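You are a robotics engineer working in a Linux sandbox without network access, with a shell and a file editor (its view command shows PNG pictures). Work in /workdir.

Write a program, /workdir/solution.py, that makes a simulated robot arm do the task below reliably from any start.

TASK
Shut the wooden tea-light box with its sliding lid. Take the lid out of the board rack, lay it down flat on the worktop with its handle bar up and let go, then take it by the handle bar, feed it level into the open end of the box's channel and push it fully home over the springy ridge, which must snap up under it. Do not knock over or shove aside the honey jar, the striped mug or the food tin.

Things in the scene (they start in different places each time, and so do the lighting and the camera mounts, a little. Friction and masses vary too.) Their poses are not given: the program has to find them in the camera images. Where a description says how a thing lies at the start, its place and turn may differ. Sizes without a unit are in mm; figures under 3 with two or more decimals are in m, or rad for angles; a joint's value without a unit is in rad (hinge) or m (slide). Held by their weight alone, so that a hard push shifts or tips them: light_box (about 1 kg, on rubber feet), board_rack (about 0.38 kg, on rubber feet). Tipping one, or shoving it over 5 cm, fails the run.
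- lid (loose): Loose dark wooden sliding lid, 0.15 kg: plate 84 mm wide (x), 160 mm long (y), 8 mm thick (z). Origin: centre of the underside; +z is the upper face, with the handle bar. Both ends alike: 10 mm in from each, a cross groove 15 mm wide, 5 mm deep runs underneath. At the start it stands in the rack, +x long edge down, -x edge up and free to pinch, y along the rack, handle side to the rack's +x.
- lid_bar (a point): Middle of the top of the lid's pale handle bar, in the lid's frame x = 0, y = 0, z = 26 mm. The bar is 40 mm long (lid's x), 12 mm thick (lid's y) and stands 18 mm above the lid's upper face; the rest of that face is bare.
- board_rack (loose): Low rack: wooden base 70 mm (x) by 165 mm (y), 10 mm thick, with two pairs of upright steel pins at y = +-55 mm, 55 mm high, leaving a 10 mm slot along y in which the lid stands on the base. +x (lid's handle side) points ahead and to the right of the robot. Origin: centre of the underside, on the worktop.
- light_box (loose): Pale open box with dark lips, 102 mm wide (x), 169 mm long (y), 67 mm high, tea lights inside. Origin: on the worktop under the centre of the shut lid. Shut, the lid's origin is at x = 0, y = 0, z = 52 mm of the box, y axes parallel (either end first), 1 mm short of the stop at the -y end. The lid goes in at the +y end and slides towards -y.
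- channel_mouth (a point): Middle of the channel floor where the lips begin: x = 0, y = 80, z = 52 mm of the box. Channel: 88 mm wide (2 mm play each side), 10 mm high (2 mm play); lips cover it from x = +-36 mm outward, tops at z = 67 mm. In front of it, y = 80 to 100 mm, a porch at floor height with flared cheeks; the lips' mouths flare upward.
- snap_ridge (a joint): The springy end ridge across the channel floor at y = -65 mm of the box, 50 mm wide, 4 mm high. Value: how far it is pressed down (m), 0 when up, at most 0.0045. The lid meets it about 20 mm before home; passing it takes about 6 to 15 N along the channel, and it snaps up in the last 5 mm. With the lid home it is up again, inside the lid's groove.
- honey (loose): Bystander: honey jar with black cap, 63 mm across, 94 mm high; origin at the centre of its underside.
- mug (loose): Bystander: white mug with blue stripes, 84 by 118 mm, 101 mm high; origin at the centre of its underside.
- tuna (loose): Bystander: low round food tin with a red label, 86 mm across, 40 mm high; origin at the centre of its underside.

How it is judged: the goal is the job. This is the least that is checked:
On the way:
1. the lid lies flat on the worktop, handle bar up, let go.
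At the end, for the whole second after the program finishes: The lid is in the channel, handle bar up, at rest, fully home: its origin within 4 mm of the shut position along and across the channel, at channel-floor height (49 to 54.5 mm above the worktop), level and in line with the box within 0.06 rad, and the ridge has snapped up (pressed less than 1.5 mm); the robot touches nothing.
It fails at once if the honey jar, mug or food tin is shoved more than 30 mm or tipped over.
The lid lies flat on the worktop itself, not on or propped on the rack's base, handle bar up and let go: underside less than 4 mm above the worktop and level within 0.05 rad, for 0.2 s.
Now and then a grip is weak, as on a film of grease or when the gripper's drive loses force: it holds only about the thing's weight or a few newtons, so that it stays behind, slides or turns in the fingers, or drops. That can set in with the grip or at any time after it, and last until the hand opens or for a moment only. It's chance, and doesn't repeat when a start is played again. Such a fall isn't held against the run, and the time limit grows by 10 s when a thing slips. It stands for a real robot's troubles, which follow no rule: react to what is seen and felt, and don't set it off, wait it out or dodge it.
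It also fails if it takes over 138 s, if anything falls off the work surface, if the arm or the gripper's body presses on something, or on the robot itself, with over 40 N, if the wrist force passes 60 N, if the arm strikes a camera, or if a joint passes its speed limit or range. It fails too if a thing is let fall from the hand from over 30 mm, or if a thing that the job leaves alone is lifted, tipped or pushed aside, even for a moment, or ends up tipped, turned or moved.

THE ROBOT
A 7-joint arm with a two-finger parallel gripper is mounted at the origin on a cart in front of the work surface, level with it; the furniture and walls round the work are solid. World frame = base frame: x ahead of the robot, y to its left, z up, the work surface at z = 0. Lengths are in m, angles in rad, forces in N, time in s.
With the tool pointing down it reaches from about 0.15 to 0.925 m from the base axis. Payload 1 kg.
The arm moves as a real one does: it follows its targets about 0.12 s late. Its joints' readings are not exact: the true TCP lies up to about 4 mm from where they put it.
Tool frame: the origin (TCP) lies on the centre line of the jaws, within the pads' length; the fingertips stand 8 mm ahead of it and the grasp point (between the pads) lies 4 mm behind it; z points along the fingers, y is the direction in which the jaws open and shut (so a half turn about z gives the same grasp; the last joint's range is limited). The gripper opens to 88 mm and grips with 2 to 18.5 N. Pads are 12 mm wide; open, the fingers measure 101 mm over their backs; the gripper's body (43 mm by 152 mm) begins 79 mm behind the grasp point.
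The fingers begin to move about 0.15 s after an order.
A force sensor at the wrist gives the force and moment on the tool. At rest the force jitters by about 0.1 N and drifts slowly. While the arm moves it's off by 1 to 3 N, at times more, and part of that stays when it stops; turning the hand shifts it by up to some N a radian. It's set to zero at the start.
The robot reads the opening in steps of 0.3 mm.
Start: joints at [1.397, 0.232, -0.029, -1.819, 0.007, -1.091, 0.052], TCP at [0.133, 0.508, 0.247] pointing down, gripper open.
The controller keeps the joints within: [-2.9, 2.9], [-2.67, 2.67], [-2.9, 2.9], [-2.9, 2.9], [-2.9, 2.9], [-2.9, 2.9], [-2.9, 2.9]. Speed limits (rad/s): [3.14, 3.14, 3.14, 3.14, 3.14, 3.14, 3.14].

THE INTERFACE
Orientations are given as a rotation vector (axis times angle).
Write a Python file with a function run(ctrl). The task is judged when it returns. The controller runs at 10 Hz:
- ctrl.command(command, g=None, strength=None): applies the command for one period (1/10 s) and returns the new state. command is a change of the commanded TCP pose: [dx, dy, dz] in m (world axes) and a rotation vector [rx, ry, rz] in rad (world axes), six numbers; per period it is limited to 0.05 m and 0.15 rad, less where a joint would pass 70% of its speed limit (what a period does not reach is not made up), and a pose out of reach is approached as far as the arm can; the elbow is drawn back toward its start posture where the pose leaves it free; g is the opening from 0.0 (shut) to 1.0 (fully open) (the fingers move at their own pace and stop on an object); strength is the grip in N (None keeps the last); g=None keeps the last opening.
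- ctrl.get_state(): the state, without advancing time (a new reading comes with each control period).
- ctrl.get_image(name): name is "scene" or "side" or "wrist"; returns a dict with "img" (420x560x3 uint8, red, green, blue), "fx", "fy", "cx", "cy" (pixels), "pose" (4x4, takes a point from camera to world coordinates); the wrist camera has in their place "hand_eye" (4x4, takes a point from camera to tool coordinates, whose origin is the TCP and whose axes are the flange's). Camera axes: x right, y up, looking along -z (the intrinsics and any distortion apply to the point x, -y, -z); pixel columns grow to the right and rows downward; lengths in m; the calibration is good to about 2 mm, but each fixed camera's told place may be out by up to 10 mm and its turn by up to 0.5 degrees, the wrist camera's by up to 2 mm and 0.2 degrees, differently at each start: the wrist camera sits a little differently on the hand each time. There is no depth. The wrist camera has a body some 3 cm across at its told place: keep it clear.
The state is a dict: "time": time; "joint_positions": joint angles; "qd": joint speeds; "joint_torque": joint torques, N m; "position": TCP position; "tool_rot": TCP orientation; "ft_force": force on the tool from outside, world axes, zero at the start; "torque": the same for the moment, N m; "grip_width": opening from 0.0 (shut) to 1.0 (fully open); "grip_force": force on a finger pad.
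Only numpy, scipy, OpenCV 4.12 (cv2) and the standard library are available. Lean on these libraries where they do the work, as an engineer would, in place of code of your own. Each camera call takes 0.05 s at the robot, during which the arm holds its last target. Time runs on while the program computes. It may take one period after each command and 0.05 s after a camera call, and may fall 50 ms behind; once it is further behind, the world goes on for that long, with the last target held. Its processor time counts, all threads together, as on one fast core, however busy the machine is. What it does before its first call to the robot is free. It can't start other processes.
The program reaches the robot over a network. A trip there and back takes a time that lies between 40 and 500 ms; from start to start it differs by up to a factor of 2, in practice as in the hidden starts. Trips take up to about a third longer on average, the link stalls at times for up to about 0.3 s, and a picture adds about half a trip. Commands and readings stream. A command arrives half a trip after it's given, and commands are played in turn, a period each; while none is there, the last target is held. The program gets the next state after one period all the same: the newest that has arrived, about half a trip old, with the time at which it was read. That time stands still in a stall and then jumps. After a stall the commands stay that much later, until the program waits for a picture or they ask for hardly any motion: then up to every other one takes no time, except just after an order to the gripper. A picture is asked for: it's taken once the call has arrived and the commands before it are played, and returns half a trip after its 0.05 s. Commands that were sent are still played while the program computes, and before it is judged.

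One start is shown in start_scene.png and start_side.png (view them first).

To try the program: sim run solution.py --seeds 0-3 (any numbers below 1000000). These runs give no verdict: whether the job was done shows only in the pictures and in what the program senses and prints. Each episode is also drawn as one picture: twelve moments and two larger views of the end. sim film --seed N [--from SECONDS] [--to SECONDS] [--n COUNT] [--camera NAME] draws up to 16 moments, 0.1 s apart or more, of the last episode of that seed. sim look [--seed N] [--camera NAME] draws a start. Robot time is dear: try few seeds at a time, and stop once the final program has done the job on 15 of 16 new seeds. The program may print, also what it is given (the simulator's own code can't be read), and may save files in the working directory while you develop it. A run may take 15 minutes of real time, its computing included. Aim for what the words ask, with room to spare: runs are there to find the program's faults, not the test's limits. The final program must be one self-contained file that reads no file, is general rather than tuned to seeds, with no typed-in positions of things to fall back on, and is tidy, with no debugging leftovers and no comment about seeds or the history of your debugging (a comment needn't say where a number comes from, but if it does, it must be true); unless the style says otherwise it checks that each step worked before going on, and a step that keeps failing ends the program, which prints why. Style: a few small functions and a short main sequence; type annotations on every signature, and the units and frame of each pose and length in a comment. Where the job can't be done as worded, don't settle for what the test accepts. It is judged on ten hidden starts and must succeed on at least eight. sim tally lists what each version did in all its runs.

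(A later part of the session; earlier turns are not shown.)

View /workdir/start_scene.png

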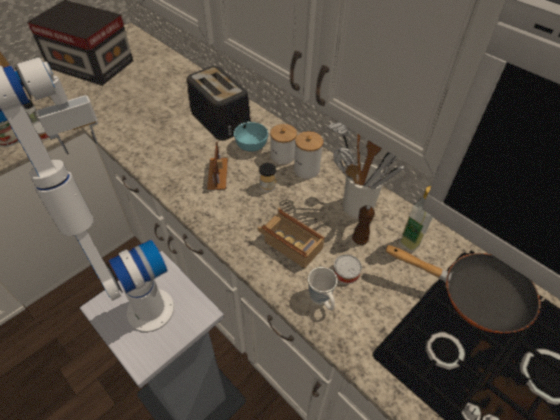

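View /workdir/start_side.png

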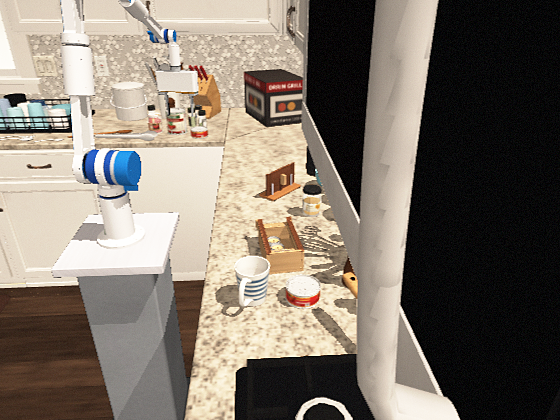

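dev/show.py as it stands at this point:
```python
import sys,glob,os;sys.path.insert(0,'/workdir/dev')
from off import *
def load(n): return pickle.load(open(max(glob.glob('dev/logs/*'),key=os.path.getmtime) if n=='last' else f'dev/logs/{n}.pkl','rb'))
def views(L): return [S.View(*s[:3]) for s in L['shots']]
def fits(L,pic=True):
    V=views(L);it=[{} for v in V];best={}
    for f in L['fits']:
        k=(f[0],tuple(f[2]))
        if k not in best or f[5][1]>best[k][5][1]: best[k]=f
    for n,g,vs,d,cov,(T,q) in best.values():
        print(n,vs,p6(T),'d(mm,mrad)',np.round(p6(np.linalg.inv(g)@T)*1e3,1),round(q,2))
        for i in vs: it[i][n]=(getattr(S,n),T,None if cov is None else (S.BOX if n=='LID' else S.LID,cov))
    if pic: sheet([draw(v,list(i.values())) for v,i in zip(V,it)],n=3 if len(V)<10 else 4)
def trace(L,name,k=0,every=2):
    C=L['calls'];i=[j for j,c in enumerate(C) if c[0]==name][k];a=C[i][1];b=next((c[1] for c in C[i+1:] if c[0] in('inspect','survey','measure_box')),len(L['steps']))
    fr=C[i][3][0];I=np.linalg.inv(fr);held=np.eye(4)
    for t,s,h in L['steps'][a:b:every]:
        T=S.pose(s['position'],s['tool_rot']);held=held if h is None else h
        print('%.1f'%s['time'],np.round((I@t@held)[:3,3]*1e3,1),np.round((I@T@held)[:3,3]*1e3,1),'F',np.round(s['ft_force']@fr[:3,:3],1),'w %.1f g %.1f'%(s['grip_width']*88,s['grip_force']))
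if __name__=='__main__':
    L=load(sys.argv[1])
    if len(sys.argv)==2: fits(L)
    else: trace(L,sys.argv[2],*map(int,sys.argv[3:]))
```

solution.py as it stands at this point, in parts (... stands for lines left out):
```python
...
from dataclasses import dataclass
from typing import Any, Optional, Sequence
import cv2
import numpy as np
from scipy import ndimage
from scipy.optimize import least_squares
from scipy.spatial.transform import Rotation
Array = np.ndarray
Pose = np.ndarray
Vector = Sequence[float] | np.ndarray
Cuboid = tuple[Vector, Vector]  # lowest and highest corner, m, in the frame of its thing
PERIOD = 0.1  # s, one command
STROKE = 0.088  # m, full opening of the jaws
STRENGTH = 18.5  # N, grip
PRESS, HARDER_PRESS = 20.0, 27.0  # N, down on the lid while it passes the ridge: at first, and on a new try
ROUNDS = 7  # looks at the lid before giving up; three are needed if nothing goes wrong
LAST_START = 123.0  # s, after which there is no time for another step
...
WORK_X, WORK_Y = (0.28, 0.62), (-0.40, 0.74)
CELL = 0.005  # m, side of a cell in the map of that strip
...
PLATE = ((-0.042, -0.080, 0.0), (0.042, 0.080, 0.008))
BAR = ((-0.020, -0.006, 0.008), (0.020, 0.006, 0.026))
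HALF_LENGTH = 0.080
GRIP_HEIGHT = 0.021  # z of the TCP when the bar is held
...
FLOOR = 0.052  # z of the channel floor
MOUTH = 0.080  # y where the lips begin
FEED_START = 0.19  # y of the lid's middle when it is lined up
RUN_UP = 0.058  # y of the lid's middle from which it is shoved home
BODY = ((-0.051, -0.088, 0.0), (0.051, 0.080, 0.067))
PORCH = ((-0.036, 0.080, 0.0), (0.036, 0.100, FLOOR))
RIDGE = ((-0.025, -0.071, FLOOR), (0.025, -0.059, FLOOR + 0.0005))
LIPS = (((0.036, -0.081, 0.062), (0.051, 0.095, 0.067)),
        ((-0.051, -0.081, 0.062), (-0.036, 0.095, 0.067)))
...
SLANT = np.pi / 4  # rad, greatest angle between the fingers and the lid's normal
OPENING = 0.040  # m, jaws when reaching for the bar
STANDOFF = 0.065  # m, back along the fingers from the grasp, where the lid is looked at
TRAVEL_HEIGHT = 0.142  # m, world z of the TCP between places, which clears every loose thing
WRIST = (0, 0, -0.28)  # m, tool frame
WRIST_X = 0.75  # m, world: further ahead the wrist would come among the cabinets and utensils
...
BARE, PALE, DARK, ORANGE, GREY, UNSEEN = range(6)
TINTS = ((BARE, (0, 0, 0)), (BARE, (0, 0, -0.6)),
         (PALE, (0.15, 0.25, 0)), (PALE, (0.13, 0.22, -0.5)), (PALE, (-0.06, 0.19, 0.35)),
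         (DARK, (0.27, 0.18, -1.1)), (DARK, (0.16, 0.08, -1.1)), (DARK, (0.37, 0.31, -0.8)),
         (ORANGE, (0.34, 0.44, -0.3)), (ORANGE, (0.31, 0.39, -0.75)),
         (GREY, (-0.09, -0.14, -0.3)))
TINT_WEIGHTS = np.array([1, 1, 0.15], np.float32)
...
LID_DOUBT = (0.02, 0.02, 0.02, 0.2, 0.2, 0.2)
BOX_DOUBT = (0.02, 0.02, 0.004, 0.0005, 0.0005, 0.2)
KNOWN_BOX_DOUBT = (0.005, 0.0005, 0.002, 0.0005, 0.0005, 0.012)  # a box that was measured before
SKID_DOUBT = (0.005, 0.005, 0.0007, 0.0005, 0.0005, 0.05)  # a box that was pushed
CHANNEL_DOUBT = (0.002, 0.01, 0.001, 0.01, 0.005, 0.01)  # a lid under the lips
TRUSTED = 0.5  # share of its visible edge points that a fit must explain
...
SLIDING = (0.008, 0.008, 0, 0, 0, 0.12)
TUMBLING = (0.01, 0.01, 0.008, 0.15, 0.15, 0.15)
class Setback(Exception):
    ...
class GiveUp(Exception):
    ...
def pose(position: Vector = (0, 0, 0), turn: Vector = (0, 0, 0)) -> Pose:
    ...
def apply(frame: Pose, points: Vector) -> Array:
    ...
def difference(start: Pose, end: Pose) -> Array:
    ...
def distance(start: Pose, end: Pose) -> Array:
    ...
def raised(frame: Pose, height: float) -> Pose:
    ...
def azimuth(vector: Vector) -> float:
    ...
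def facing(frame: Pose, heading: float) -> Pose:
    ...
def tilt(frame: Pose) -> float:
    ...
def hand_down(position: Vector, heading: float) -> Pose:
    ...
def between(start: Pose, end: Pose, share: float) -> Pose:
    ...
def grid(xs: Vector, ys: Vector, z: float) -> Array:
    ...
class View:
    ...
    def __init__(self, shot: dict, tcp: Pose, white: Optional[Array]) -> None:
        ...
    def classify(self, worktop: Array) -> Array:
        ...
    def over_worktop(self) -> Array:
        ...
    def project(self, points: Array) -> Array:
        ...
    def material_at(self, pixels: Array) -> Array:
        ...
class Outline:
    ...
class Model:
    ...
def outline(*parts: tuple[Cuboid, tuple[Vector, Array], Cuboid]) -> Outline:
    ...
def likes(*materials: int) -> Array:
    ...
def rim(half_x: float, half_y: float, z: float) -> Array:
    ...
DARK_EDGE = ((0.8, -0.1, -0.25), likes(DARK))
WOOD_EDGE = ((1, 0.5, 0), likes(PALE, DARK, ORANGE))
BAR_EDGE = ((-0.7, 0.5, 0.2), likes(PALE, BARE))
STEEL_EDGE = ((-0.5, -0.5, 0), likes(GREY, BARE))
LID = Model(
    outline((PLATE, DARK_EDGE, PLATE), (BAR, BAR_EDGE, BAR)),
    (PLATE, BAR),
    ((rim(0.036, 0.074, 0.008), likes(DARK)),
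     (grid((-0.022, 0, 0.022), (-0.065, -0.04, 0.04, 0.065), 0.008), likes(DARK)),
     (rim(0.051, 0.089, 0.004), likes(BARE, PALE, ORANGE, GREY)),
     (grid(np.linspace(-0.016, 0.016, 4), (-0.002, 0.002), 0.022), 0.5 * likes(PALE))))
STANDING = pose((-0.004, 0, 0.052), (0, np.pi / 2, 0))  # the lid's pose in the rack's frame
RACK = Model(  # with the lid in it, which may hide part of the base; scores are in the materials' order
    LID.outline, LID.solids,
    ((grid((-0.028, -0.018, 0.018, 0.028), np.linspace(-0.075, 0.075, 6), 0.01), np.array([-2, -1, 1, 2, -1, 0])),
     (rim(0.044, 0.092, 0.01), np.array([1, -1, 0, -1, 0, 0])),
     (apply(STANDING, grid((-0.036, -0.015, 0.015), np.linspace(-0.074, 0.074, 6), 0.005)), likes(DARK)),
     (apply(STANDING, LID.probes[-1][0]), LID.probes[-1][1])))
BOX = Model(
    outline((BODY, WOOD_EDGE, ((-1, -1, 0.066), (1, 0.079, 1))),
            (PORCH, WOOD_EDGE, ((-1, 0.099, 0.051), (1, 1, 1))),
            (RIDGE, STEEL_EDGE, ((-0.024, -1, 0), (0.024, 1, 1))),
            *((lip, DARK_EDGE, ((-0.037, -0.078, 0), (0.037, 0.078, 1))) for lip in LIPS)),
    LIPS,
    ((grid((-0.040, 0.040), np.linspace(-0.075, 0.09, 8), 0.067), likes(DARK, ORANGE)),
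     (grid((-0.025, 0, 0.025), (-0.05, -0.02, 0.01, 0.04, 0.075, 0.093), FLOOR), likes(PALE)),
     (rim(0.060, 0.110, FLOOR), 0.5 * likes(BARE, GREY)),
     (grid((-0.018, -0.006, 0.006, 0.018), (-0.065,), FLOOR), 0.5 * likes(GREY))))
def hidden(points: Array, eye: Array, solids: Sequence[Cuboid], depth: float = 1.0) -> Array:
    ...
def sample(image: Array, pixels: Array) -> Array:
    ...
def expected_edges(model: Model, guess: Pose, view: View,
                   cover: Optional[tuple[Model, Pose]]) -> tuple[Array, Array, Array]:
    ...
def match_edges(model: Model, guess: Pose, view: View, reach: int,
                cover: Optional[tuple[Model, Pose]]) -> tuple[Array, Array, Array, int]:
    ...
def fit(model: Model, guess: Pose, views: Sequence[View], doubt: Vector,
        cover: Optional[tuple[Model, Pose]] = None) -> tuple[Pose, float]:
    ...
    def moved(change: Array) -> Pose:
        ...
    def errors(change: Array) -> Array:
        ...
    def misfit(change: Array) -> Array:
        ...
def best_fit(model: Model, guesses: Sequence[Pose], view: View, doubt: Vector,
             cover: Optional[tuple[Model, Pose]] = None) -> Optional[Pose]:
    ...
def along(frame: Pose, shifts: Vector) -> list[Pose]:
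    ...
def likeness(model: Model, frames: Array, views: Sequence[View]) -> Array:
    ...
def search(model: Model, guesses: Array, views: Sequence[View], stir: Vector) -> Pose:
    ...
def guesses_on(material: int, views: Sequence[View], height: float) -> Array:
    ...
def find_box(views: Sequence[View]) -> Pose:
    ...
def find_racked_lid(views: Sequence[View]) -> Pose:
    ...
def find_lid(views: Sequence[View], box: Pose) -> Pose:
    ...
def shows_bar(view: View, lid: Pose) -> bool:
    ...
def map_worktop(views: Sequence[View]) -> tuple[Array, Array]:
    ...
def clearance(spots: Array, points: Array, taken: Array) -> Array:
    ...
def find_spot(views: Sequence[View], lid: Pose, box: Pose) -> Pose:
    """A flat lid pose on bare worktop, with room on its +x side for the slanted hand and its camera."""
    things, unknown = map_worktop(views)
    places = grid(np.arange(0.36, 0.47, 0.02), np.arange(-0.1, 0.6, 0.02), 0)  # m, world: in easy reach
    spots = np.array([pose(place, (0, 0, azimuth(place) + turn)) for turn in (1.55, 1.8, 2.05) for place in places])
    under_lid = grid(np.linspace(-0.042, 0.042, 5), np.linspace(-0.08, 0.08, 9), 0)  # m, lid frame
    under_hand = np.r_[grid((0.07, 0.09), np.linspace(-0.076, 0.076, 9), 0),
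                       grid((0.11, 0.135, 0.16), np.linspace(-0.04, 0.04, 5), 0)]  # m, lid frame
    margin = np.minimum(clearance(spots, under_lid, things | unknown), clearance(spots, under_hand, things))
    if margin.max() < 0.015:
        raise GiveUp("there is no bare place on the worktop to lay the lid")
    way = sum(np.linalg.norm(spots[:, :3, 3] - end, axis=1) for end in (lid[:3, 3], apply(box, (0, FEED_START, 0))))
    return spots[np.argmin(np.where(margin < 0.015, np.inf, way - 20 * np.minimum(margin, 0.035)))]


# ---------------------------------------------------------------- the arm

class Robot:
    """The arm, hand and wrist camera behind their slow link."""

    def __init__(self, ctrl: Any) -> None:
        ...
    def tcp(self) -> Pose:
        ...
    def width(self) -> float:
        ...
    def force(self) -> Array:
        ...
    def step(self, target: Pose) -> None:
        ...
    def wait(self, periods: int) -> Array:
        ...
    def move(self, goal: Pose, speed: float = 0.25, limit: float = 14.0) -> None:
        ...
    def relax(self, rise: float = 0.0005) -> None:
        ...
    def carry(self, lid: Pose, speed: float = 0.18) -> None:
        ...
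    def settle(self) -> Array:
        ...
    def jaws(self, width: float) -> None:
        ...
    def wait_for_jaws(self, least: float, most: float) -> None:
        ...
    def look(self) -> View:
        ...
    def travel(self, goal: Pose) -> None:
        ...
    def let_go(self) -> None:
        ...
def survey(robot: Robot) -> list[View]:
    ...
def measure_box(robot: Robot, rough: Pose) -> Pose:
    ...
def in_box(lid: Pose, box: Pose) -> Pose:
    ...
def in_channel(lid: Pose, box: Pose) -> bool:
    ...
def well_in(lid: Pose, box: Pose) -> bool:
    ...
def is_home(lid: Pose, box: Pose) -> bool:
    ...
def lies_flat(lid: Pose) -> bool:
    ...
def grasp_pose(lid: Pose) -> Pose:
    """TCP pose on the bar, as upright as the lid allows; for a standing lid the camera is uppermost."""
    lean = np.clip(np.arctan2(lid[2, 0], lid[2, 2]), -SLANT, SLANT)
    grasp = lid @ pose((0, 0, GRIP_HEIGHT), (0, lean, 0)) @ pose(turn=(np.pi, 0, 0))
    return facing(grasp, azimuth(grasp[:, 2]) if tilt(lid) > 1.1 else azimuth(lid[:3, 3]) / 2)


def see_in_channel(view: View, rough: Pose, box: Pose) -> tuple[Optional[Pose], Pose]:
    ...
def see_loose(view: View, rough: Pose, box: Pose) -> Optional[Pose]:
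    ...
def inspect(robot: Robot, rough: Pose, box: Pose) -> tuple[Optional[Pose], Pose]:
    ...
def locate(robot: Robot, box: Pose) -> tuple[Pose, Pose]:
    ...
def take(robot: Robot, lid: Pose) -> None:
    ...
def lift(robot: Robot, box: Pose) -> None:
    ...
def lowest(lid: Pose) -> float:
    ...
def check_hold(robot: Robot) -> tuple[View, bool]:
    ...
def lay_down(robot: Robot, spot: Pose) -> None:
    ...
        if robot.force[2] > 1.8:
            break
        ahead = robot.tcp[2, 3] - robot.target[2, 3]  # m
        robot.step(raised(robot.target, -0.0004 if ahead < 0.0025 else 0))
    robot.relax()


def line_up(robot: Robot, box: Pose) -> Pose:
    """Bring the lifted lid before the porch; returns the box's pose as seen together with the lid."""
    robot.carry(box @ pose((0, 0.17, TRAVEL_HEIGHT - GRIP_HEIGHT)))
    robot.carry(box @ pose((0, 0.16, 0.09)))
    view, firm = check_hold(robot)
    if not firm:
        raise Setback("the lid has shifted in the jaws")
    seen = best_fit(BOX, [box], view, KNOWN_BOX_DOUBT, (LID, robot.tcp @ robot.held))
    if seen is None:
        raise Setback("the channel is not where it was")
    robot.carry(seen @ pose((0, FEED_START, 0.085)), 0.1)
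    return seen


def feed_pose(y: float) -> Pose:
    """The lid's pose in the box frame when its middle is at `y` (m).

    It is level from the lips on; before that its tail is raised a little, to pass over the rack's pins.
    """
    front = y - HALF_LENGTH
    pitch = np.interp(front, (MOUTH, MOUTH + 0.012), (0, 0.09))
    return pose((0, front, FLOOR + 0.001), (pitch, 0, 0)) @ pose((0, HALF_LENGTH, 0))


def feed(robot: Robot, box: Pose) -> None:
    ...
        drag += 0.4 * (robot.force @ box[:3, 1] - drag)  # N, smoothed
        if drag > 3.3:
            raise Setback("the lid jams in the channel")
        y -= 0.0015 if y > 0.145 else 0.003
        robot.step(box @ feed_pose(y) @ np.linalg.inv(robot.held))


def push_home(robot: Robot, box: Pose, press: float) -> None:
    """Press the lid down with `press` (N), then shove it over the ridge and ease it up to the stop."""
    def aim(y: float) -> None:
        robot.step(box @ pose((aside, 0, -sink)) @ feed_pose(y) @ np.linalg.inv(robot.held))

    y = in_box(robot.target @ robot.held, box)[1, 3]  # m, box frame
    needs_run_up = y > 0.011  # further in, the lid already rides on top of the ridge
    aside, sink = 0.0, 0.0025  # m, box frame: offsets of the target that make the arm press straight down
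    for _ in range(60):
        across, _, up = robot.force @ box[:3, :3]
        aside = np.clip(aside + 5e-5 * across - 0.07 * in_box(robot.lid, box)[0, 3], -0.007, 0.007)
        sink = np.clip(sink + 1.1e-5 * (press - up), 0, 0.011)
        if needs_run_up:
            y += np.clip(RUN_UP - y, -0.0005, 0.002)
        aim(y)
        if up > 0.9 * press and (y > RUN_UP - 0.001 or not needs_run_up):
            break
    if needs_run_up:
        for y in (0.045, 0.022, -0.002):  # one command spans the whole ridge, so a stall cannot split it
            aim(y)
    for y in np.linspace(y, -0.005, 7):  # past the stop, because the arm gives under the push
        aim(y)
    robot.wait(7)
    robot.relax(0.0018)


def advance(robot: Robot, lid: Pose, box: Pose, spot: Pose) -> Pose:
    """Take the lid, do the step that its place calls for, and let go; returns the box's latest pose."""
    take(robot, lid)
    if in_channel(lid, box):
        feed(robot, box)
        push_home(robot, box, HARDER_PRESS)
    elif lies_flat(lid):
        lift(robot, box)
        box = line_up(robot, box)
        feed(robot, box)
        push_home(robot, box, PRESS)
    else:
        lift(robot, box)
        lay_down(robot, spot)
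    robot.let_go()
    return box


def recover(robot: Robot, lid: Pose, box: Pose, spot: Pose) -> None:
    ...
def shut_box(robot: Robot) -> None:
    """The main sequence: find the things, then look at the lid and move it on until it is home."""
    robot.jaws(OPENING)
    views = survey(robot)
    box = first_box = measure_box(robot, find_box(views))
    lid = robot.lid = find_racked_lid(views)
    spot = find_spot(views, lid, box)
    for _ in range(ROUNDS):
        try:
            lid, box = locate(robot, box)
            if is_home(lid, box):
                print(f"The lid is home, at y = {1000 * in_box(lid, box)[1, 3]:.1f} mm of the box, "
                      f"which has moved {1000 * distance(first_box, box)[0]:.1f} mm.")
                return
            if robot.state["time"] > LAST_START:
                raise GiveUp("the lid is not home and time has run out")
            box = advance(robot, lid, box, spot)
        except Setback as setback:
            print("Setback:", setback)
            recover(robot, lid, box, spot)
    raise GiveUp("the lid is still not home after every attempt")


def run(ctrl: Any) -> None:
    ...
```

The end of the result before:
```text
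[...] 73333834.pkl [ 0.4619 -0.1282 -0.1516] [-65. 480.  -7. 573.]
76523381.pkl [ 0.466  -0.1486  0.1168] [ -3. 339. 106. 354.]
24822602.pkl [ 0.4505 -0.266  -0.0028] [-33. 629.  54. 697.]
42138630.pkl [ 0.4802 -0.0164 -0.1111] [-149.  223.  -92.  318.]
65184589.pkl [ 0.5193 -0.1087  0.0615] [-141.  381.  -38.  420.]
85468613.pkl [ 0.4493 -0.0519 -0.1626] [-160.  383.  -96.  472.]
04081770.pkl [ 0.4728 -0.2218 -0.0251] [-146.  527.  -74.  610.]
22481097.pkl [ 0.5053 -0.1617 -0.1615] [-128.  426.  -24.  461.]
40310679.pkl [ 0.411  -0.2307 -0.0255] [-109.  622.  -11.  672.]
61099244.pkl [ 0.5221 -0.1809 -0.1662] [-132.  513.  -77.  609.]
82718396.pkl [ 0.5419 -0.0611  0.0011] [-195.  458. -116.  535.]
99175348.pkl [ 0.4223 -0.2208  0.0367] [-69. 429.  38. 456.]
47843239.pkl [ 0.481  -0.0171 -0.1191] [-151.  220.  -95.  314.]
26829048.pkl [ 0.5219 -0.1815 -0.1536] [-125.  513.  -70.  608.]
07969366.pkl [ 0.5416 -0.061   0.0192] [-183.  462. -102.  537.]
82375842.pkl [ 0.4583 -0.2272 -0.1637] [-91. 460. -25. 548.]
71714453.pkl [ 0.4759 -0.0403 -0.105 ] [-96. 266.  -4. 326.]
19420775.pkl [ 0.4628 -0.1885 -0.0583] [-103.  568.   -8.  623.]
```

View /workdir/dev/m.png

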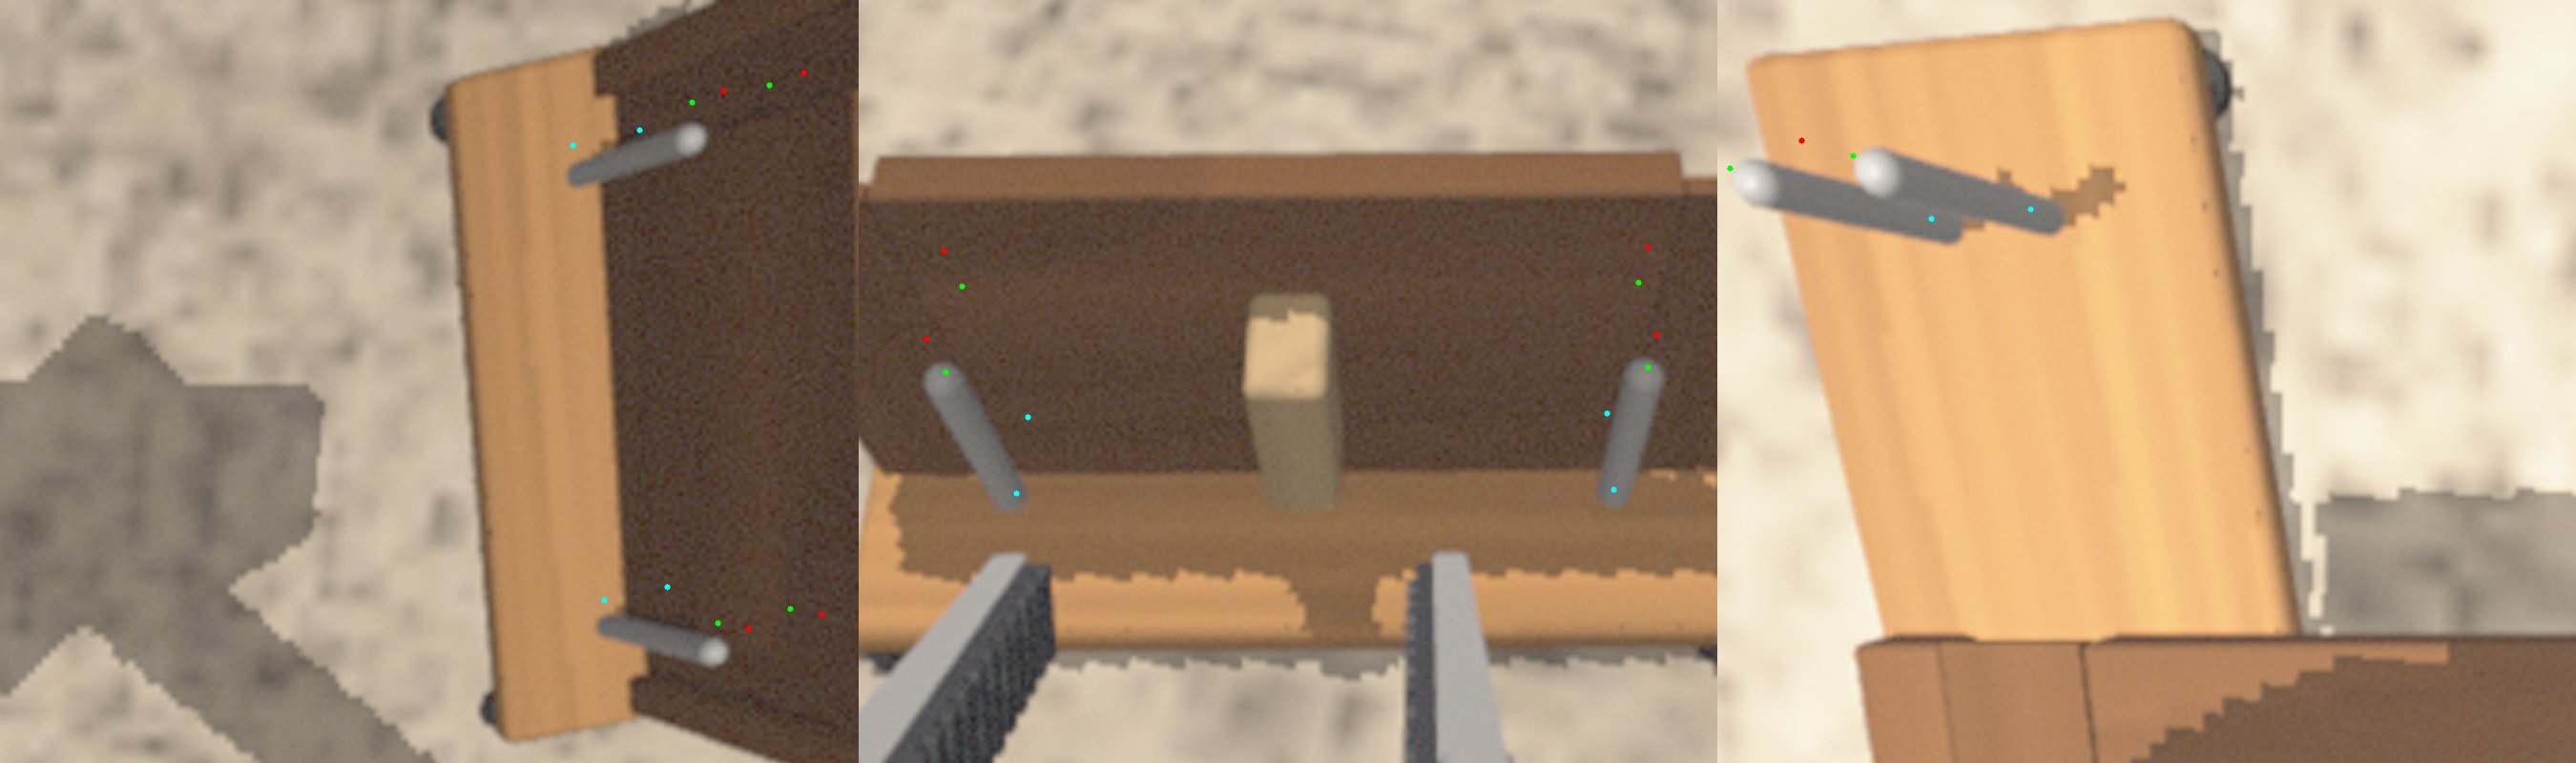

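```bash
cd /workdir && cat > dev/zerr.py <<'E'
import sys;sys.path.insert(0,'dev')
from show import *
import glob
for f in sorted(glob.glob('dev/logs/*.pkl'),key=os.path.getmtime):
    L=pickle.load(open(f,'rb'));C=[c for c in L['calls'] if c[0]=='push_home']
    s=f[-12:]
    try: V=views(L)[:3]
    except Exception: continue
    box=S.find_box(V);lid=S.find_racked_lid(V)
    # jar: black cap at z=0.094
    P=S.grid(np.arange(.5,.7,.004),np.arange(-.1,.45,.004),.094);A=P[:,None]+np.array([(.024*np.cos(a),.024*np.sin(a),0) for a in np.arange(0,6.28,.4)])
    sc=0
    for v in V:
        px=v.project(A);g=S.sample(v.tint,px);ok=v.material_at(px)!=S.UNSEEN
        sc=sc+np.where(ok,np.where((g[...,2]<-1.0)&(g[...,0]<.1),1,-1),0).mean(1)
    j=P[np.argmax(sc)]
    if lid[2,0]>0: lid=lid@S.pose(turn=(0,0,np.pi))
    s+=' jar %s %.1f inbox %s inlid(y,z) %s'%(np.round(j[:2]*1e3),sc.max(),np.round(S.apply(np.linalg.inv(box),j)[:2]*1e3),np.round(S.apply(np.linalg.inv(lid),j)[1:]*1e3))
    if C:
        a=C[0][1];b=C[0][3][0];f0=L['steps'][a][1]['ft_force'][2]
        for t,st,h in L['steps'][a:a+60]:
            if h is not None and st['ft_force'][2]-f0>3:
                s+=' floor z %.1f (%.0f N)'%(1e3*(np.linalg.inv(b)@S.pose(st['position'],st['tool_rot'])@h)[2,3],st['ft_force'][2]-f0);break
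    print(s)
E
python3 dev/zerr.py
```

```text
00515125.pkl jar [ 572. -100.] 0.0 inbox [113. 126.] inlid(y,z) [-166.  371.]
27152766.pkl jar [ 572. -100.] 0.0 inbox [112. 126.] inlid(y,z) [-167.  371.]
17863859.pkl jar [ 572. -100.] 0.0 inbox [ 93. -41.] inlid(y,z) [ 29. 306.]
67618275.pkl jar [ 572. -100.] 0.0 inbox [ 93. -42.] inlid(y,z) [ 29. 306.] floor z 51.4 (3 N)
33844534.pkl jar [ 572. -100.] 0.0 inbox [ 93. -42.] inlid(y,z) [ 29. 306.] floor z 51.6 (6 N)
73333834.pkl jar [ 572. -100.] 0.0 inbox [105.  44.] inlid(y,z) [-336.  377.] floor z 51.7 (5 N)
76523381.pkl jar [ 572. -100.] 0.0 inbox [111.  36.] inlid(y,z) [ 15. 321.] floor z 51.1 (6 N)
24822602.pkl jar [ 600. -100.] 0.0 inbox [149. 166.] inlid(y,z) [-199.  479.]
42138630.pkl jar [ 600. -100.] 0.0 inbox [128. -70.] inlid(y,z) [-164.  392.]
65184589.pkl jar [ 600. -100.] 0.0 inbox [81.  4.] inlid(y,z) [ 20. 436.]
85468613.pkl jar [584.  96.] 0.4 inbox [109. 168.] inlid(y,z) [-72. 348.]
04081770.pkl jar [ 600. -100.] 0.0 inbox [124. 125.] inlid(y,z) [-184.  471.]
22481097.pkl jar [ 600. -100.] 0.0 inbox [84. 76.] inlid(y,z) [ 35. 403.]
40310679.pkl jar [ 600. -100.] 0.0 inbox [186. 135.] inlid(y,z) [-16. 571.]
61099244.pkl jar [ 600. -100.] 0.0 inbox [63. 93.] inlid(y,z) [-321.  384.]
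82718396.pkl jar [ 600. -100.] 0.0 inbox [ 58. -39.] inlid(y,z) [-219.  538.]
99175348.pkl jar [ 600. -100.] 0.0 inbox [182. 114.] inlid(y,z) [110. 371.]
47843239.pkl jar [580. -52.] 0.0 inbox [102. -23.] inlid(y,z) [-135.  346.] floor z 52.6 (3 N)
26829048.pkl jar [580. -44.] 0.0 inbox [ 36. 145.] inlid(y,z) [-293.  328.] floor z 52.2 (8 N)
07969366.pkl jar [580. -24.] 0.0 inbox [39. 36.] inlid(y,z) [-183.  467.] floor z 52.2 (4 N)
82375842.pkl jar [600. 440.] 0.1 inbox [ 31. 681.] inlid(y,z) [195. -32.] floor z 51.0 (6 N)
71714453.pkl jar [600. 216.] 0.1 inbox [ 97. 268.] inlid(y,z) [107. 108.] floor z 51.3 (4 N)
19420775.pkl jar [600. 440.] 0.1 inbox [100. 635.] inlid(y,z) [155.  47.] floor z 52.0 (6 N)
```

```bash
cd /workdir && python3 -c "
import cv2,numpy as np,glob,re
fs=sorted(glob.glob('pics/look_*.png'),key=lambda f:int(re.findall(r'\d+',f)[0]))
print(len(fs),cv2.imread(fs[0]).shape)
T=[]
for f in fs:
    im=cv2.imread(f);h,w=im.shape[:2]
    c=cv2.resize(im[int(.26*h):int(.76*h),int(.28*w):int(.70*w)],(280,250));cv2.putText(c,re.findall(r'\d+',f)[0],(5,240),0,.8,(0,255,255),2);T.append(c)
T+=[T[0]*0]*(-len(T)%7)
cv2.imwrite('dev/m.png',np.vstack([np.hstack(T[i:i+7]) for i in range(0,len(T),7)]))"
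```

View /workdir/dev/m.png

```text
41 (420, 560, 3)
```

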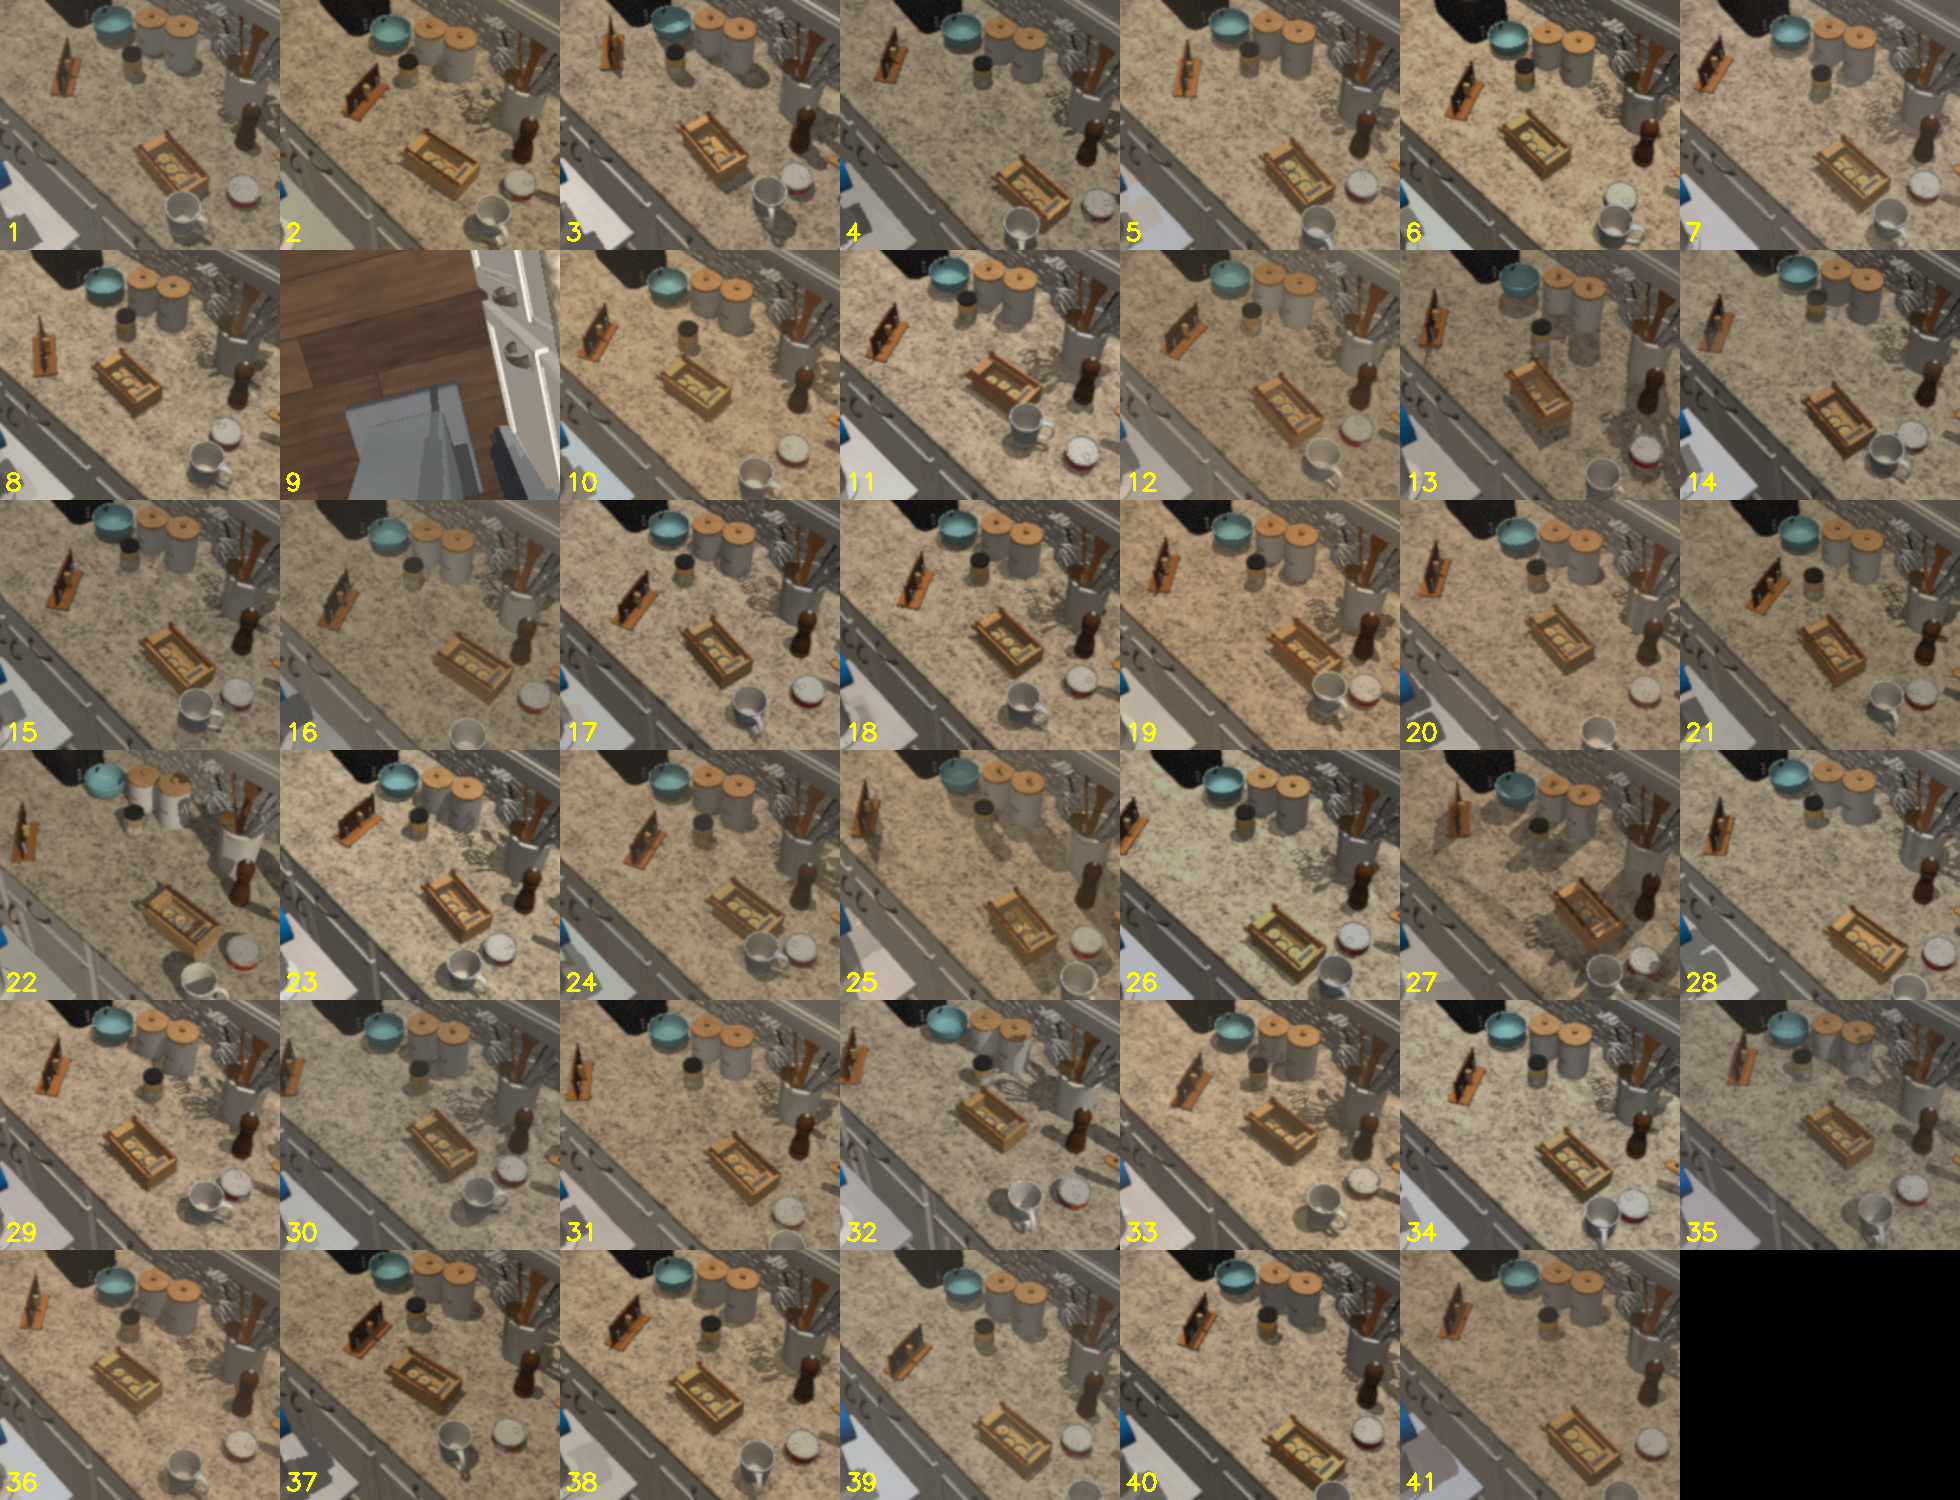

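```bash
cd /workdir && cp solution.py dev/v16.py && python3 - <<'E'
s=open('solution.py').read()
def rep(a,b):
    global s
    assert s.count(a)==1,a
    s=s.replace(a,b)
rep('''    return spots[np.argmin(np.where(margin < 0.015, np.inf, way - 20 * np.minimum(margin, 0.035)))]
''','''    return spots[np.argmin(np.where(margin < 0.015, np.inf, way - 20 * np.minimum(margin, 0.035)))]


def is_crowded(views: Sequence[View], box: Pose) -> bool:
    """Whether something stands before the porch, where the tail of a level lid would pass."""
    lane = grid(np.linspace(-0.042, 0.042, 9), np.linspace(0.15, FEED_START + HALF_LENGTH, 13), 0)  # m, box frame
    return bool(clearance(box[None], lane, map_worktop(views)[0])[0] < 0.015)
''')
rep('''    grasp = lid @ pose((0, 0, GRIP_HEIGHT), (0, lean, 0)) @ pose(turn=(np.pi, 0, 0))
''','''    up_the_bar = 0.005 * lid[2, 0]  # m, lid x: keeps the body of the slanted hand above the jar
    grasp = lid @ pose((up_the_bar, 0, GRIP_HEIGHT), (0, lean, 0)) @ pose(turn=(np.pi, 0, 0))
''')
rep('''    robot.carry(seen @ pose((0, FEED_START, 0.085)), 0.1)
    return seen
''','''    robot.carry(raised(seen @ feed_pose(FEED_START, crowded), 0.025), 0.1)
    return seen
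''')
rep('def line_up(robot: Robot, box: Pose) -> Pose:','def line_up(robot: Robot, box: Pose, crowded: bool) -> Pose:')
a=s.index('def feed_pose');b=s.index('def push_home')
s=s[:a]+'''def feed_pose(y: float, crowded: bool = False) -> Pose:
    """The lid's pose in the box frame when it is `y` (m) short of home, midway in the channel's play.

    It is level unless the way is `crowded`. Then its tail is raised: above the jar while its front is
    over the porch, and after that within the play, which is enough to pass over the rack's pins.
    """
    front = y - HALF_LENGTH
    pitch = np.interp(front, (-0.01, 0, 0.04, 0.065, 0.078, 0.09), (0, 0.016, 0.031, 0.06, 0.09, 0.28)) * crowded
    covered = max(MOUTH - front, 0)  # m of the lid under the lips
    height = FLOOR + 0.0008 + 0.28 * max(front - 0.09, 0)  # it comes down onto the porch, clear of its edge
    return pose((0, front + covered / 2, height), (pitch, 0, 0)) @ pose((0, HALF_LENGTH - covered / 2, 0))


def feed(robot: Robot, box: Pose, crowded: bool) -> None:
    """Slide the gripped lid into the channel, until its middle is over the box."""
    y, drag = in_box(robot.target @ robot.held, box)[1, 3], 0.0
    robot.carry(box @ feed_pose(y, crowded), 0.04)
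    while y > RUN_UP + 0.012:
        drag += 0.4 * (robot.force @ box[:3, 1] - drag)  # N, smoothed
        if drag > 3.3:
            raise Setback("the lid jams in the channel")
        y -= 0.0015 if y > 0.145 else 0.003
        robot.step(box @ feed_pose(y, crowded) @ np.linalg.inv(robot.held))


'''+s[b:]
rep('def advance(robot: Robot, lid: Pose, box: Pose, spot: Pose) -> Pose:','def advance(robot: Robot, lid: Pose, box: Pose, spot: Pose, crowded: bool) -> Pose:')
s=s.replace('        feed(robot, box)\n','        feed(robot, box, crowded)\n')
rep('box = line_up(robot, box)','box = line_up(robot, box, crowded)')
rep('    spot = find_spot(views, lid, box)\n','''    spot, crowded = find_spot(views, lid, box), is_crowded(views, box)
    if crowded:
        print("Something stands before the porch, so the lid will go in with its tail raised.")
''')
rep('advance(robot, lid, box, spot)\n','advance(robot, lid, box, spot, crowded)\n')
open('solution.py','w').write(s)
E
python3 -m pyflakes solution.py; awk 'length>120' solution.py
cat > dev/cr.py <<'E'
import sys;sys.path.insert(0,'dev')
from show import *
import glob
out=[]
for f in sorted(glob.glob('dev/logs/*.pkl'),key=os.path.getmtime):
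    L=pickle.load(open(f,'rb'));V=views(L)[:3];box=S.find_box(V)
    th,un=S.map_worktop(V);lane=S.grid(np.linspace(-.042,.042,9),np.linspace(.15,.27,13),0)
    print(f[-12:],S.is_crowded(V,box),S.clearance(box[None],lane,th),S.clearance(box[None],lane,un))
    im=np.dstack([th*255,th*255,th*255|un*128]).astype('u1');c=((S.apply(box,lane)[:,:2]-(S.WORK_X[0],S.WORK_Y[0]))/S.CELL).astype(int)
    im[c[:,0].clip(0,len(im)-1),c[:,1],:]=(0,255,0);out.append(cv2.resize(im[::-1,::-1],None,fx=2,fy=2,interpolation=0))
sheet(out,n=4)
for y in np.arange(.19,.06,-.006):
    T=S.feed_pose(y,True);fr=S.apply(T,(0,-.08,0));tl=S.apply(T,(0,.08,0));p=S.tilt(T)
    print('%.0f front %s tail %s top@80 %.1f top@95 %.1f'%(y*1e3,np.round(fr[1:]*1e3,1),np.round(tl[1:]*1e3,1),*[1e3*(fr[2]+.008/np.cos(p)+(q-fr[1])*np.tan(p)) for q in(.08,.095)]))
E
python3 dev/cr.py
```

View /workdir/dev/m.png

```text
00515125.pkl False [0.068] [0.045]
27152766.pkl False [0.068] [0.045]
17863859.pkl True [0.] [0.08]
67618275.pkl True [0.] [0.08]
33844534.pkl True [0.] [0.08]
73333834.pkl False [0.0671] [0.03]
76523381.pkl False [0.0269] [0.085]
24822602.pkl False [0.0522] [0.12]
42138630.pkl False [0.0354] [0.065]
65184589.pkl False [0.0696] [0.065]
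85468613.pkl False [0.0602] [0.08]
04081770.pkl False [0.07] [0.095]
22481097.pkl False [0.07] [0.025]
40310679.pkl False [0.07] [0.095]
61099244.pkl False [0.068] [0.005]
82718396.pkl False [0.065] [0.03]
99175348.pkl False [0.07] [0.09]
47843239.pkl False [0.032] [0.06]
26829048.pkl False [0.0618] [0.01]
07969366.pkl False [0.06] [0.035]
82375842.pkl False [0.068] [0.07]
71714453.pkl True [0.] [0.07]
19420775.pkl False [0.07] [0.095]
190 front [110.   58.4] tail [263.8 102.6] top@80 58.1 top@95 62.4
184 front [104.   56.7] tail [257.8 100.9] top@80 58.1 top@95 62.5
178 front [98. 55.] tail [251.8  99.3] top@80 58.2 top@95 62.5
172 front [92.  53.4] tail [245.8  97.6] top@80 58.2 top@95 62.5
166 front [86.  52.8] tail [242.3  87.2] top@80 59.7 top@95 63.0
160 front [80.  52.8] tail [238.8  72.2] top@80 60.9 top@95 62.7
154 front [74.  52.6] tail [233.5  65.5] top@80 61.1 top@95 62.3
148 front [68.  52.4] tail [227.7  63.1] top@80 61.2 top@95 62.2
142 front [62.  52.3] tail [221.8  61.3] top@80 61.3 top@95 62.2
136 front [56.  52.2] tail [215.8  60.1] top@80 61.4 top@95 62.1
130 front [50.  52.2] tail [209.9  59. ] top@80 61.4 top@95 62.1
124 front [44.  52.2] tail [203.9  57.9] top@80 61.4 top@95 62.0
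118 front [38.  52.2] tail [197.9  57. ] top@80 61.4 top@95 61.9
112 front [32.  52.1] tail [191.9  56.6] top@80 61.5 top@95 61.9
106 front [26.  52.1] tail [186.   56.2] top@80 61.5 top@95 61.9
100 front [20.  52.1] tail [180.   55.9] top@80 61.5 top@95 61.9
94 front [14.  52.1] tail [174.   55.5] top@80 61.5 top@95 61.8
88 front [ 8.  52.1] tail [168.   55.2] top@80 61.5 top@95 61.8
82 front [ 2.  52.1] tail [162.   54.8] top@80 61.5 top@95 61.7
76 front [-4.  52.4] tail [156.   53.9] top@80 61.2 top@95 61.3
70 front [-10.   52.8] tail [150.   52.8] top@80 60.8 top@95 60.8
64 front [-16.   52.8] tail [144.   52.8] top@80 60.8 top@95 60.8
```

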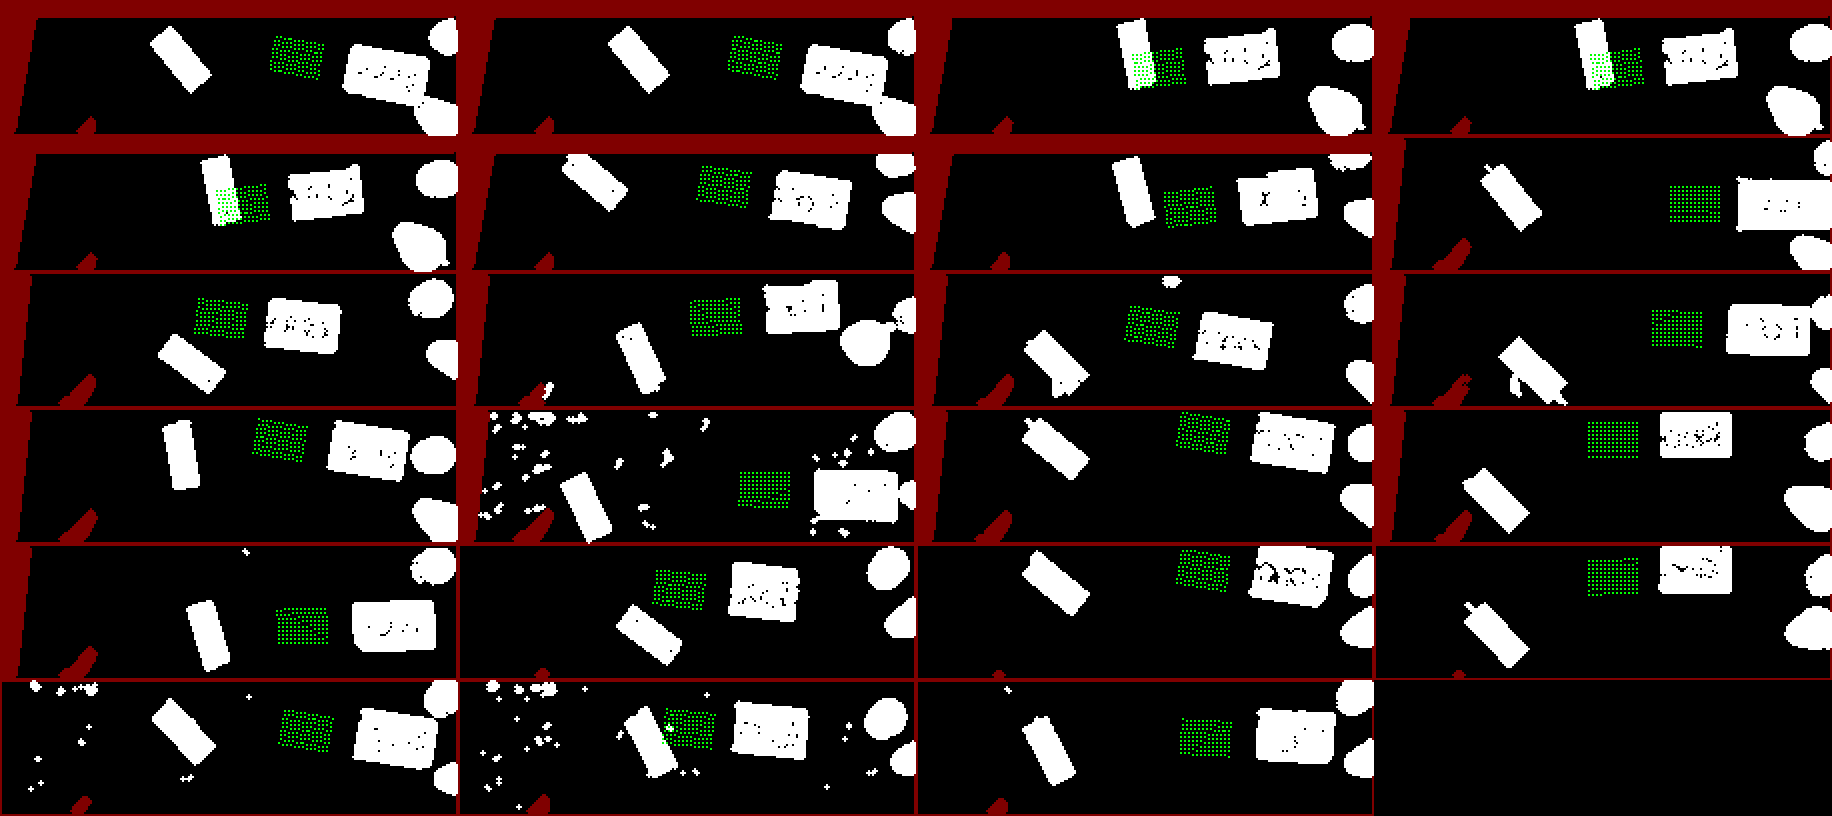

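```bash
cd /workdir && python3 - <<'E'
s=open('solution.py').read()
s=s.replace('''    return bool(clearance(box[None], lane, map_worktop(views)[0])[0] < 0.015)''','''    things, unknown = map_worktop(views)
    return bool(clearance(box[None], lane, things | unknown)[0] < 0.018)''')
s=s.replace('"""Whether something stands before the porch, where the tail of a level lid would pass."""','"""Whether something stands, or may stand unseen, where the tail of a level lid would pass."""')
s=s.replace('"Something stands before the porch, so the lid will go in with its tail raised."','"The way to the porch may not be clear, so the lid will go in with its tail raised."')
open('solution.py','w').write(s)
E
python3 dev/mk.py && sim run dev/w.py --seeds 1008-1009 2>&1 | tail -40; sim tally | tail -1
```

```text
seed 1008: ran (76.38 s, 1.23 s of it while the program computed)
  peaks (forces smoothed over 0.04 s; joint_speed as a share of its limit): {'wrist_N': 26.63, 'joint_speed': 0.68}
  printed:
    log 43291113
    The way to the porch may not be clear, so the lid will go in with its tail raised.
      lid [445.3 222.1  54.2] tilt 1.582 in box [   28.2   243.1    53.   1323.2 -1142.4  1302.2] box [448.9 -22.6   1.2]
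      lid [442.2 358.9   1.1] tilt 0.004 in box [   42.8   379.2    -0.1     2.1    -3.3 -1044.3] box [448.9 -22.6   1.2]
      lid [450.7 -24.4  54.9] tilt 0.001 in box [-3.9 -1.3 53.1 -1.  -0.7 -2.2] box [454.5 -22.6   1.7]
    The lid is home, at y = -1.3 mm of the box, which has moved 5.6 mm.
    survey@0 measure_box@13 inspect@17 take@23 lift@26 lay_down@27 inspect@40 take@49 lift@53 line_up@54 feed@60 push_home@66 inspect@72
seed 1009: ran (78.54 s, 1.09 s of it while the program computed)
  peaks (forces smoothed over 0.04 s; joint_speed as a share of its limit): {'wrist_N': 21.02, 'joint_speed': 0.49}
  printed:
    log 43291146
    The way to the porch may not be clear, so the lid will go in with its tail raised.
      lid [515.1 332.3  52. ] tilt 1.577 in box [ -70.5  463.7   54.  1840.5 -636.1 1824.2] box [ 538.3 -136.2   -2. ]
      lid [459.2 101.3  -0.7] tilt 0.006 in box [-102.7  228.3    1.3    4.9   -3.1 -784.9] box [ 538.3 -136.2   -2. ]
      lid [ 537.6 -138.2   53.3] tilt 0.001 in box [-1.1 -1.6 54.1 -0.9 -0.4 -1.2] box [ 538.8 -136.8   -0.8]
    The lid is home, at y = -1.6 mm of the box, which has moved 1.4 mm.
    survey@0 measure_box@13 inspect@17 take@24 lift@28 lay_down@29 inspect@42 take@51 lift@55 line_up@56 feed@62 push_home@67 inspect@74
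seed 1008 drawn, picture: /workdir/pics/film_46_1008.png
seed 1009 drawn, picture: /workdir/pics/film_46_1009.png
2 run
The program as it stands hasn't run.
```

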